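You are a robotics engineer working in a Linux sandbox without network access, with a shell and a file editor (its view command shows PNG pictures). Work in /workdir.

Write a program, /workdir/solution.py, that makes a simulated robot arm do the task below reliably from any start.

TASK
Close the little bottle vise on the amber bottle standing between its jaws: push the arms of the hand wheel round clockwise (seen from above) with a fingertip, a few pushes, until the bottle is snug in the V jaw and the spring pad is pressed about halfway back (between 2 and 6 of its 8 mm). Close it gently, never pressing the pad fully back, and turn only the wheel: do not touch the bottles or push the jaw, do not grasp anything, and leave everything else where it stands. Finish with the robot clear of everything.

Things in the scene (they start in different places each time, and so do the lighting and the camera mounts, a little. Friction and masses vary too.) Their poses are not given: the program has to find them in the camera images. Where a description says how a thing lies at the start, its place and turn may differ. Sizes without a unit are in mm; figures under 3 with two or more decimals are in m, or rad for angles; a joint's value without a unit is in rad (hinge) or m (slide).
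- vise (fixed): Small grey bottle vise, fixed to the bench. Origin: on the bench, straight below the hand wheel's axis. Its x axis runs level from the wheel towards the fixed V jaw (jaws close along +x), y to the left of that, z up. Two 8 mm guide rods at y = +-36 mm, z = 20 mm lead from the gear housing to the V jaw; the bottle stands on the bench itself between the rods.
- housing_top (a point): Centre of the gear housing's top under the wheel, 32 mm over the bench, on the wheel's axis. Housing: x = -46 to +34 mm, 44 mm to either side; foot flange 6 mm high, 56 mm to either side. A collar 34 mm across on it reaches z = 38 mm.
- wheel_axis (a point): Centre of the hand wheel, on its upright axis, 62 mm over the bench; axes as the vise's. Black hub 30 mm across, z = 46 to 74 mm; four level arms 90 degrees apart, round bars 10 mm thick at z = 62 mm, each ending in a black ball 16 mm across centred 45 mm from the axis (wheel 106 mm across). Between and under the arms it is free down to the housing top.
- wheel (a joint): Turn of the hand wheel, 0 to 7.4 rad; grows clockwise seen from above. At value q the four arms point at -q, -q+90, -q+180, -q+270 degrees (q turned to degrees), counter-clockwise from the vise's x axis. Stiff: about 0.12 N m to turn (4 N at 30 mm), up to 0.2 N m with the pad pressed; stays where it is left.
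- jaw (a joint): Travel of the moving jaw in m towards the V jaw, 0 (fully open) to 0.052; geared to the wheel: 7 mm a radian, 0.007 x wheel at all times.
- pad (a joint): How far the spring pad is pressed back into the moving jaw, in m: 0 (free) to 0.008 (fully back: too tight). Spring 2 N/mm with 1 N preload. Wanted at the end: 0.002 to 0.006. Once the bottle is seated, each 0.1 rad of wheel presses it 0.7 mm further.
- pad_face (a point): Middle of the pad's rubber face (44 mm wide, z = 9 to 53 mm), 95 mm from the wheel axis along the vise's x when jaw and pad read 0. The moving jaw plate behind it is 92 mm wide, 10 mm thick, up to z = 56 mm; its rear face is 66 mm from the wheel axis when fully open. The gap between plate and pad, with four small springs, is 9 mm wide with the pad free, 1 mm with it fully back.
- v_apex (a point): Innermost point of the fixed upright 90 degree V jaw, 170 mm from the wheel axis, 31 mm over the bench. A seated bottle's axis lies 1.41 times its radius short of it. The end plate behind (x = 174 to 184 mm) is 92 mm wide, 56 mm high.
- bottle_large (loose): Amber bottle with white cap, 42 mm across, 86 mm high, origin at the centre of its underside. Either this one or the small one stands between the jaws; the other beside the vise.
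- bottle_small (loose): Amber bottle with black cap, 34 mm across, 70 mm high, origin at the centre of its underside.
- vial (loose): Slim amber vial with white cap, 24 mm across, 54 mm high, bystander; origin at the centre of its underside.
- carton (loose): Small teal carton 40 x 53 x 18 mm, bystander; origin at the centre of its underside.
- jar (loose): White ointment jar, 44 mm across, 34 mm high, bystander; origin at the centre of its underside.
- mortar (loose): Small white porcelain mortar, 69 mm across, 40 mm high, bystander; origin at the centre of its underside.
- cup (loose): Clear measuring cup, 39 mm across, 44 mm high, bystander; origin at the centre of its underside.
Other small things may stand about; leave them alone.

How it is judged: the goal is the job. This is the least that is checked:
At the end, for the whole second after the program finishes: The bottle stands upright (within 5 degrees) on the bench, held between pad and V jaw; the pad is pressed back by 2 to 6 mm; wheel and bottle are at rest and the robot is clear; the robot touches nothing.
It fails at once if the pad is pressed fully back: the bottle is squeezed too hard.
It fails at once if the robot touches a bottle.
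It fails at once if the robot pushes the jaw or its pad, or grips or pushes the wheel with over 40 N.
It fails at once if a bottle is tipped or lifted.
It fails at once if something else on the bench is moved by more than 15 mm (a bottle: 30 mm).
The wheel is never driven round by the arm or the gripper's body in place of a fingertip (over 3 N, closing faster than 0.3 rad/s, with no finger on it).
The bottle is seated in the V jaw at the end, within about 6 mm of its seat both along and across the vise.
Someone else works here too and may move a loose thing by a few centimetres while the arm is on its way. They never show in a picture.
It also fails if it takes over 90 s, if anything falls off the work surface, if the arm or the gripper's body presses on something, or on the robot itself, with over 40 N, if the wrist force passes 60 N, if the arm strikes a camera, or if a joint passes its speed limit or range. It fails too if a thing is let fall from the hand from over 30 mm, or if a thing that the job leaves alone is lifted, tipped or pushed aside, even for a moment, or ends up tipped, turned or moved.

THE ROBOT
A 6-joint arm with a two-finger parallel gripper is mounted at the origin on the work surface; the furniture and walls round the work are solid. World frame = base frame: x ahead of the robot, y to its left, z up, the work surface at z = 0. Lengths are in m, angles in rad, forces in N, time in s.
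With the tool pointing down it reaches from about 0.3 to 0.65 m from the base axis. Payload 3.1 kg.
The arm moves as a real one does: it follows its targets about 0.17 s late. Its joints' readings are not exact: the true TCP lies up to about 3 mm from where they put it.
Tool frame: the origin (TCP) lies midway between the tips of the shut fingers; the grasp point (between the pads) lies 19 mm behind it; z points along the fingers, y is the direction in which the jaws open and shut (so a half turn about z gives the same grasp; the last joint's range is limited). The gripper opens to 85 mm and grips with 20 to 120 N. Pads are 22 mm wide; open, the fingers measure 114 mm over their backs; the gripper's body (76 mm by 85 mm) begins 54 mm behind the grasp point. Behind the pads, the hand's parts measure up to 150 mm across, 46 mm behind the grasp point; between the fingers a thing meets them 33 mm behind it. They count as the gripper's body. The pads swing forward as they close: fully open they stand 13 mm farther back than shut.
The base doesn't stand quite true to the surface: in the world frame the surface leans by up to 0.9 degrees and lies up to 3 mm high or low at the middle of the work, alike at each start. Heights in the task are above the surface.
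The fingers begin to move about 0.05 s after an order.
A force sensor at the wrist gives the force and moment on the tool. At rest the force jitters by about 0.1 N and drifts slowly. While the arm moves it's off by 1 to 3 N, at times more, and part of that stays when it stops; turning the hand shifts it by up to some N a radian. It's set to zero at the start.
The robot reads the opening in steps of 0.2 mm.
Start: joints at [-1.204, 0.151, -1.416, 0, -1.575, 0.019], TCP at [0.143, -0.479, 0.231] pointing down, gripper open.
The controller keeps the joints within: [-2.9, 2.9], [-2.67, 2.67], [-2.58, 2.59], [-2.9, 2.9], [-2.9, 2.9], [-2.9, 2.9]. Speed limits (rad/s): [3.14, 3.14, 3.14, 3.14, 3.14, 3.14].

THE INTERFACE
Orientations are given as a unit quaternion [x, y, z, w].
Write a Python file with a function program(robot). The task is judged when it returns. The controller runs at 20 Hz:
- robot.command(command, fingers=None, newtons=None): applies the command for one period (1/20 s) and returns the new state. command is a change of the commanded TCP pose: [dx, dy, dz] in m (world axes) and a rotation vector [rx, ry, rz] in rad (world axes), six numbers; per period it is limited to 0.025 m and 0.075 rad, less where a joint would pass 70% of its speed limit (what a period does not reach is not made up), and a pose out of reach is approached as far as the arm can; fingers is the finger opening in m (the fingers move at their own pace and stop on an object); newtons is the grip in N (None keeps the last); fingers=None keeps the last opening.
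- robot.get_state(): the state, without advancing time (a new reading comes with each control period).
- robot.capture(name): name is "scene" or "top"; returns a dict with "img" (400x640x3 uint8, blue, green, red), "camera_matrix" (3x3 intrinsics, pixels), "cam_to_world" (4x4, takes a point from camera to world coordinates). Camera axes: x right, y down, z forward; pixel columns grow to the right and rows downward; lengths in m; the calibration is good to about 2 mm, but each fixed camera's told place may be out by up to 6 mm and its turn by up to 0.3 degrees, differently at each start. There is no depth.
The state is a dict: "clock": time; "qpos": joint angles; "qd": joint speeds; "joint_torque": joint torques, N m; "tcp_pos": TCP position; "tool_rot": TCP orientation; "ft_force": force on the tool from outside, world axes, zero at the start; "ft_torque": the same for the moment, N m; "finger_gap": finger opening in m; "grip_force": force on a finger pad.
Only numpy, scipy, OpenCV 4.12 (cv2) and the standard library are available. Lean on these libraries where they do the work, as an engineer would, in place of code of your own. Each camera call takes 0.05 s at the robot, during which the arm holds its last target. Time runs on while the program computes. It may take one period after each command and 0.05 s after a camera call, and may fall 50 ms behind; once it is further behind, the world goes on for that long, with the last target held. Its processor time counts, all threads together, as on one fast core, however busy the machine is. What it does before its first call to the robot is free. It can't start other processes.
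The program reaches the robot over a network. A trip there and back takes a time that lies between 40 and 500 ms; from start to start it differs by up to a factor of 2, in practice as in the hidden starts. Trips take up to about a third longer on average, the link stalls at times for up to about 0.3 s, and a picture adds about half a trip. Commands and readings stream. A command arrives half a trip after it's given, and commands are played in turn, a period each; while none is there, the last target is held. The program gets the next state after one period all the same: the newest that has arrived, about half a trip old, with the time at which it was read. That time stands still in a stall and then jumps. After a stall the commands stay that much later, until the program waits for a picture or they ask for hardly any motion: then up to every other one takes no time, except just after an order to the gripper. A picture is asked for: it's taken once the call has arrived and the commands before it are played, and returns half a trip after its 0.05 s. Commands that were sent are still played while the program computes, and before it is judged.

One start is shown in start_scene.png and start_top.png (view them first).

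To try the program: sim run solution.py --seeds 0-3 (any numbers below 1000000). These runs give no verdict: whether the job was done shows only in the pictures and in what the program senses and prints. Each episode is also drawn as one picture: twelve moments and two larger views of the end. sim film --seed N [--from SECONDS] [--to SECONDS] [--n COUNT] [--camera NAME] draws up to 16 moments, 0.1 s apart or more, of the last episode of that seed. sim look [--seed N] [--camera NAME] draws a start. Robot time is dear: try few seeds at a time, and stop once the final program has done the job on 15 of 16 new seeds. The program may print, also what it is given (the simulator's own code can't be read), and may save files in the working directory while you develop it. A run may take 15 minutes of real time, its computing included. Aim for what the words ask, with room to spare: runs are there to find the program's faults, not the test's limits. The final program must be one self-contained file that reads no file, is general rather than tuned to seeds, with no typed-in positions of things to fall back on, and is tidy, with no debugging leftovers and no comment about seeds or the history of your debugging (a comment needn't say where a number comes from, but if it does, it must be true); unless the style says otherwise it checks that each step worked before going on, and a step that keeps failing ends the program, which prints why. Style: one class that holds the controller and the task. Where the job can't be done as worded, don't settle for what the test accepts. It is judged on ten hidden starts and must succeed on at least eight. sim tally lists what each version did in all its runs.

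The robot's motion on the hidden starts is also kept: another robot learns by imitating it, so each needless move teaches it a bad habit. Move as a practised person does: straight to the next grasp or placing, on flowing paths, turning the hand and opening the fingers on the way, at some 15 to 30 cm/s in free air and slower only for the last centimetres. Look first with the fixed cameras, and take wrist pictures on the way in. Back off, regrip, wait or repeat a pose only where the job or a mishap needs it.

View /workdir/start_scene.png

View /workdir/start_top.png

```bash
cd /workdir; ls -la; sim --help; sim run --help; sim look --help; sim film --help; python3 -c "import sys; print(sys.version)"; pip list 2>/dev/null; nproc
```

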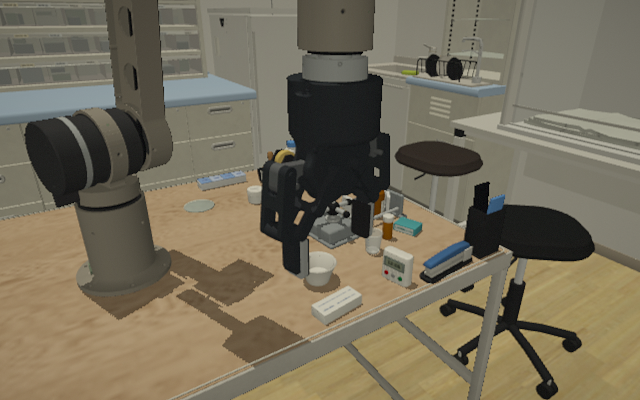

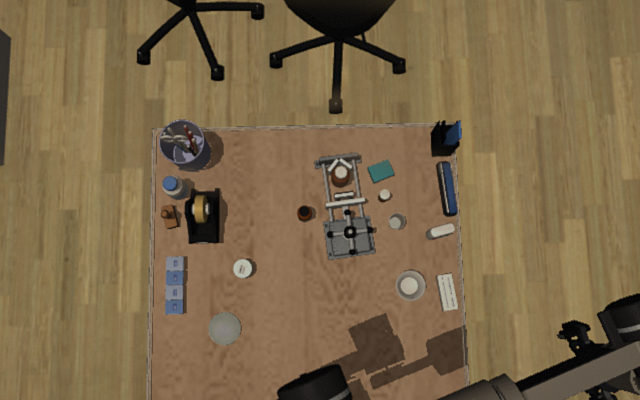

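```text
total 676
drwxr-xr-x  3 agent agent   4096 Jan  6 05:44 .
drwxr-xr-x 23 root  root    4096 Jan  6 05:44 ..
drwxr-xr-x  2 agent agent   4096 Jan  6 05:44 pics
-rw-r--r--  1 agent agent 337092 Jan  1  1970 start_scene.png
-rw-r--r--  1 agent agent 339786 Jan  1  1970 start_top.png
usage: sim [-h] {run,look,film,tally} ...

positional arguments:
  {run,look,film,tally}

options:
  -h, --help            show this help message and exit
usage: sim run [-h] [--seeds SEEDS] [--film] program

positional arguments:
  program

options:
  -h, --help     show this help message and exit
  --seeds SEEDS
  --film
usage: sim look [-h] [--seed SEED] [--camera CAMERA]

options:
  -h, --help       show this help message and exit
  --seed SEED
  --camera CAMERA
usage: sim film [-h] [--seed SEED] [--from START] [--to STOP] [--n N]
                [--camera CAMERA]

options:
  -h, --help       show this help message and exit
  --seed SEED
  --from START
  --to STOP
  --n N
  --camera CAMERA
3.13.15 (main, Aug  5 2026, 12:25:43) [GCC 15.3.0]
4
```

```bash
cd /workdir; mkdir -p data; cat > grab.py <<'E'
import numpy as np, pickle, time, os
def program(robot):
    s=robot.get_state(); print(s)
    d={n:robot.capture(n) for n in ("top","scene")}
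    for n in d: print(n,d[n]['camera_matrix'],d[n]['cam_to_world'], d[n].keys())
    d['state']=robot.get_state(); print(d['state']['clock'])
    k=len(os.listdir('/workdir/data'))
    pickle.dump(d,open('/workdir/data/g_%d_%d.pkl'%(time.time()*1000,os.getpid()),'wb'))
E
time sim run grab.py --seeds 0-1; ls data pics; sim look --seed 2; sim tally
```

```text
seed 0: ran (1.98 s)
  peaks (forces smoothed over 0.04 s; joint_speed as a share of its limit): {'wrist_N': 0.01, 'joint_speed': 0.0}
  printed:
    {'clock': 0.0, 'qpos': array([-1.20319742,  0.15326459, -1.41852012,  0.00204326, -1.57292161,
            0.01943927]), 'qd': array([ 0.00092688, -0.00051895, -0.00271915, -0.00103047, -0.00251118,
           -0.00025994]), 'joint_torque': array([-5.14857550e-02, -2.08651294e+01,  1.68525530e+01, -1.19651230e+00,
           -4.58267871e-02,  3.62492083e-03]), 'tcp_pos': array([ 0.14407966, -0.47850402,  0.22890528]), 'tool_rot': array([ 8.02249556e-01, -5.96985915e-01, -7.70501922e-04, -1.69522104e-03]), 'ft_force': array([0., 0., 0.]), 'ft_torque': array([-4.32450013e-05, -6.08470984e-04,  3.68070426e-04]), 'grip_force': 0.0, 'finger_gap': 0.08536}
    top [[579.45554191   0.         322.22182246]
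     [  0.         579.45554191 208.82190508]
     [  0.           0.           1.        ]] [[ 0.00258661 -0.99086735  0.13481545  0.28005088]
     [-0.99992615 -0.00416375 -0.01141786  0.02736545]
     [ 0.01187492 -0.13477596 -0.99080494  1.37035258]
     [ 0.          0.          0.          1.        ]] dict_keys(['img', 'camera_matrix', 'cam_to_world'])
    scene [[414.36655675   0.         326.73667465]
     [  0.         414.36655675 194.95304014]
     [  0.           0.           1.        ]] [[ 0.83443535 -0.22129607  0.50472339 -0.05337971]
     [-0.55083247 -0.30605788  0.77647419 -0.76504422]
     [-0.01735611 -0.92593554 -0.37728257  0.43149968]
     [ 0.          0.          0.          1.        ]] dict_keys(['img', 'camera_matrix', 'cam_to_world'])
    0.5917
seed 1: ran (1.92 s)
  peaks (forces smoothed over 0.04 s; joint_speed as a share of its limit): {'wrist_N': 0.01, 'joint_speed': 0.0}
  printed:
    {'clock': 0.0, 'qpos': array([-1.20317436,  0.15328572, -1.41855228,  0.0020203 , -1.57291509,
            0.01950027]), 'qd': array([-0.00064005,  0.00058562, -0.00238495, -0.00018172,  0.00184909,
            0.00171716]), 'joint_torque': array([-4.95072861e-02, -2.08770932e+01,  1.68570685e+01, -1.19515739e+00,
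           -3.57449498e-02,  8.47162857e-03]), 'tcp_pos': array([ 0.14408083, -0.47849545,  0.22888151]), 'tool_rot': array([ 8.02238190e-01, -5.97001146e-01, -7.96477783e-04, -1.69797745e-03]), 'ft_force': array([0., 0., 0.]), 'ft_torque': array([0.00705252, 0.00470141, 0.00265747]), 'grip_force': 0.0, 'finger_gap': 0.08536}
    top [[579.45554191   0.         322.22182246]
     [  0.         579.45554191 208.82190508]
     [  0.           0.           1.        ]] [[-0.01930566 -0.99370132  0.11038555  0.27986565]
     [-0.99971017  0.0175974  -0.01642879  0.01663097]
     [ 0.01438281 -0.11067073 -0.99375305  1.36597315]
     [ 0.          0.          0.          1.        ]] dict_keys(['img', 'camera_matrix', 'cam_to_world'])
    scene [[414.36655675   0.         326.73667465]
     [  0.         414.36655675 194.95304014]
     [  0.           0.           1.        ]] [[ 0.83302208 -0.2022809   0.51493363 -0.03723164]
     [-0.55314913 -0.32137201  0.76860007 -0.74663315]
     [ 0.01001214 -0.92509592 -0.37960149  0.43412714]
     [ 0.          0.          0.          1.        ]] dict_keys(['img', 'camera_matrix', 'cam_to_world'])
    0.5333
2 run
data:
g_1799214281723_879.pkl
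g_1799214281880_878.pkl

pics:
picture: /workdir/pics/look_1.png
version 1, grab.py: 2 runs, on seeds 0-1; peak wrist force 0 N, highest fall 0 mm, largest shift of a thing to be left alone 0 mm
The program as it stands hasn't run.

real	0m9.036s
user	0m0.033s
sys	0m0.008s
```

View /workdir/pics/look_1.png

```bash
cd /workdir; python3 -c "
import cv2,numpy as np,scipy
print(cv2.__version__, scipy.__version__, np.__version__)
print(cv2.imread('pics/look_1.png').shape)
a=cv2.imread('start_top.png')[140:280,280:430]; b=cv2.imread('start_scene.png')[150:290,280:430]
cv2.imwrite('pics/z.png',cv2.resize(np.hstack([a,b]),None,fx=5,fy=5,interpolation=cv2.INTER_CUBIC))
"; python3 -c "import matplotlib"
```

View /workdir/pics/z.png

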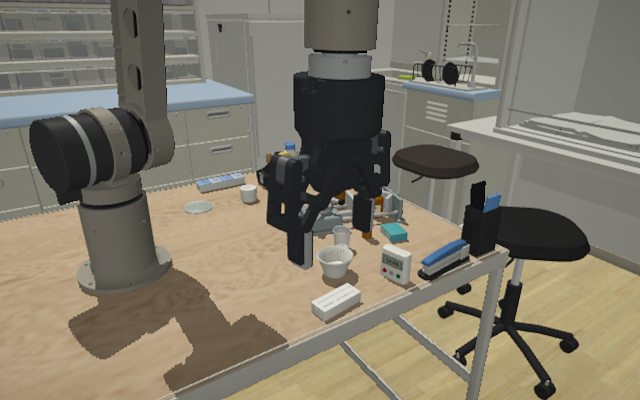

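```text
4.12.0 1.16.1 2.3.5
(400, 640, 3)
Traceback (most recent call last):
  File "<string>", line 1, in <module>
    import matplotlib
ModuleNotFoundError: No module named 'matplotlib'
```

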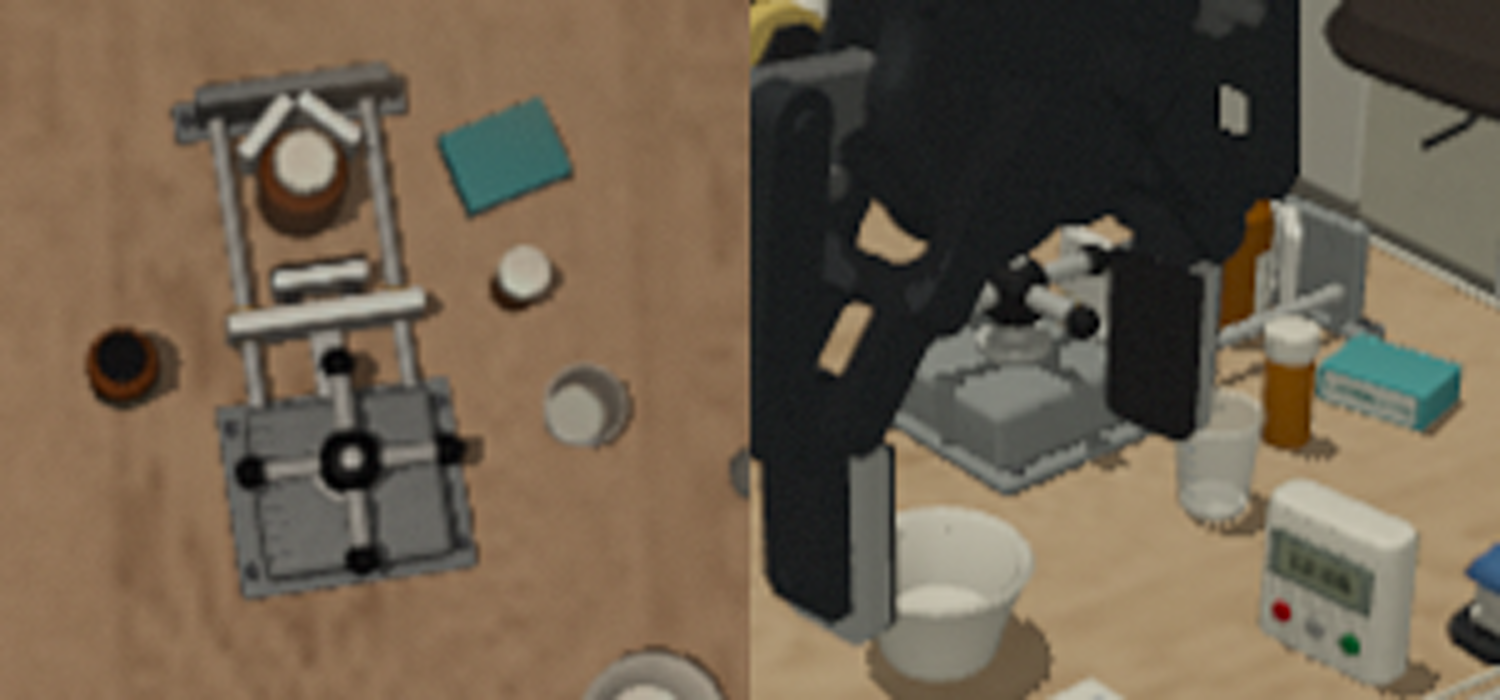

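```bash
cd /workdir; for s in $(seq 0 23); do sim look --seed $s --camera top; done; ls pics; python3 -c "
import cv2,numpy as np
ims=[cv2.imread('pics/look_%d.png'%(i+2))[110:330,200:440] for i in range(24)]
m=np.vstack([np.hstack(ims[i*6:i*6+6]) for i in range(4)])
cv2.imwrite('pics/z.png',cv2.resize(m,None,fx=1.35,fy=1.35,interpolation=cv2.INTER_CUBIC))
"
```

View /workdir/pics/z.png

```text
picture: /workdir/pics/look_2.png
picture: /workdir/pics/look_3.png
picture: /workdir/pics/look_4.png
picture: /workdir/pics/look_5.png
picture: /workdir/pics/look_6.png
picture: /workdir/pics/look_7.png
picture: /workdir/pics/look_8.png
picture: /workdir/pics/look_9.png
picture: /workdir/pics/look_10.png
picture: /workdir/pics/look_11.png
picture: /workdir/pics/look_12.png
picture: /workdir/pics/look_13.png
picture: /workdir/pics/look_14.png
picture: /workdir/pics/look_15.png
picture: /workdir/pics/look_16.png
picture: /workdir/pics/look_17.png
picture: /workdir/pics/look_18.png
picture: /workdir/pics/look_19.png
picture: /workdir/pics/look_20.png
picture: /workdir/pics/look_21.png
picture: /workdir/pics/look_22.png
picture: /workdir/pics/look_23.png
picture: /workdir/pics/look_24.png
picture: /workdir/pics/look_25.png
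look_1.png
look_10.png
look_11.png
look_12.png
look_13.png
look_14.png
look_15.png
look_16.png
look_17.png
look_18.png
look_19.png
look_2.png
look_20.png
look_21.png
look_22.png
look_23.png
look_24.png
look_25.png
look_3.png
look_4.png
look_5.png
look_6.png
look_7.png
look_8.png
look_9.png
z.png
```

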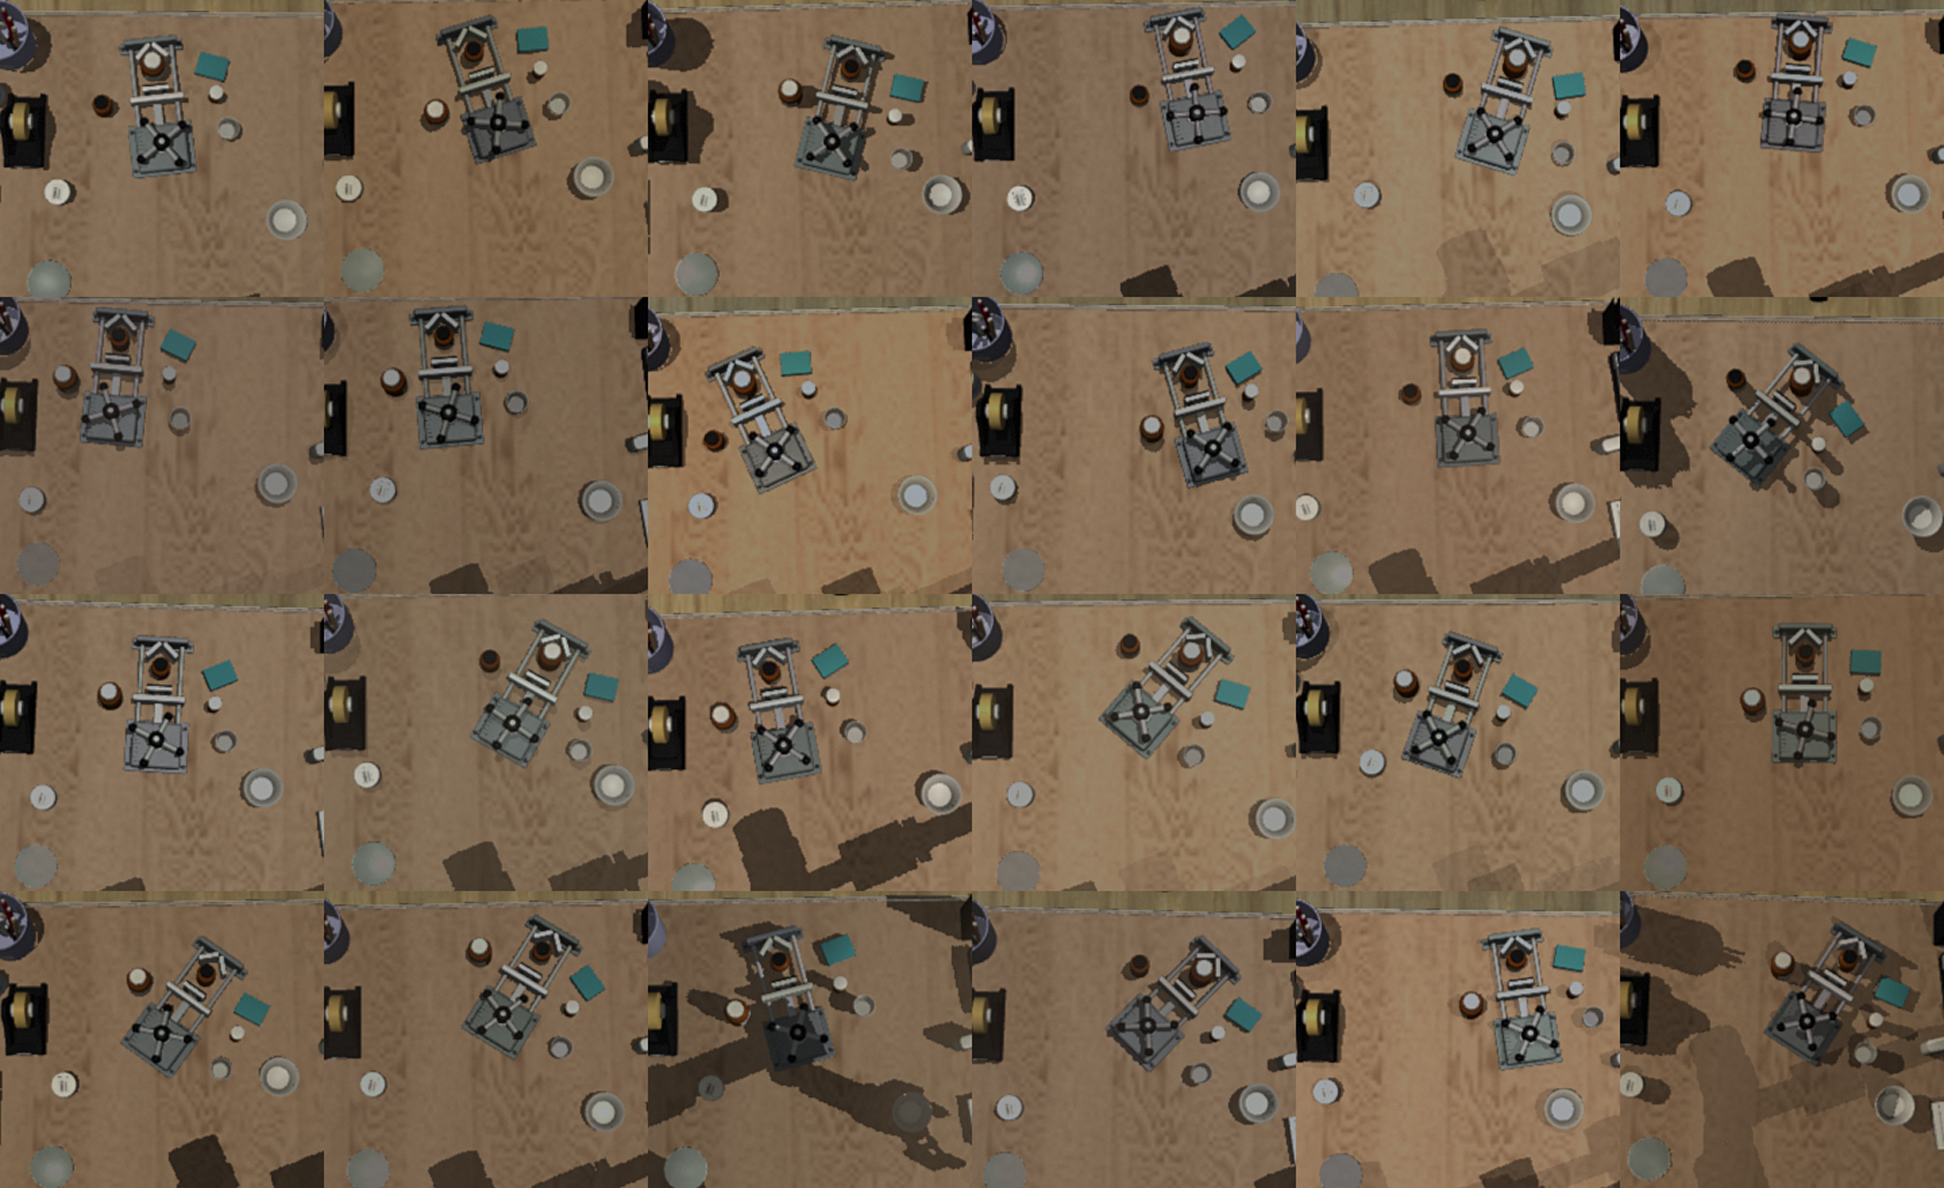

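```bash
cd /workdir; mkdir -p looks; for s in $(seq 0 23); do cp pics/look_$((s+2)).png looks/top_$s.png; done; python3 -c "
import cv2,numpy as np
c={0:(320,200),1:(322,185),8:(285,210),20:(302,200),23:(355,195),11:(320,205)}
ims=[]
for s,(x,y) in c.items():
    a=cv2.imread('looks/top_%d.png'%s)[y-62:y+62,x-55:x+55].astype(np.float32)
    ims.append(cv2.resize((255*(a/255)**0.6).astype(np.uint8),None,fx=6,fy=6,interpolation=cv2.INTER_CUBIC))
cv2.imwrite('pics/z.png',np.vstack([np.hstack(ims[:3]),np.hstack(ims[3:])]))
"
```

View /workdir/pics/z.png

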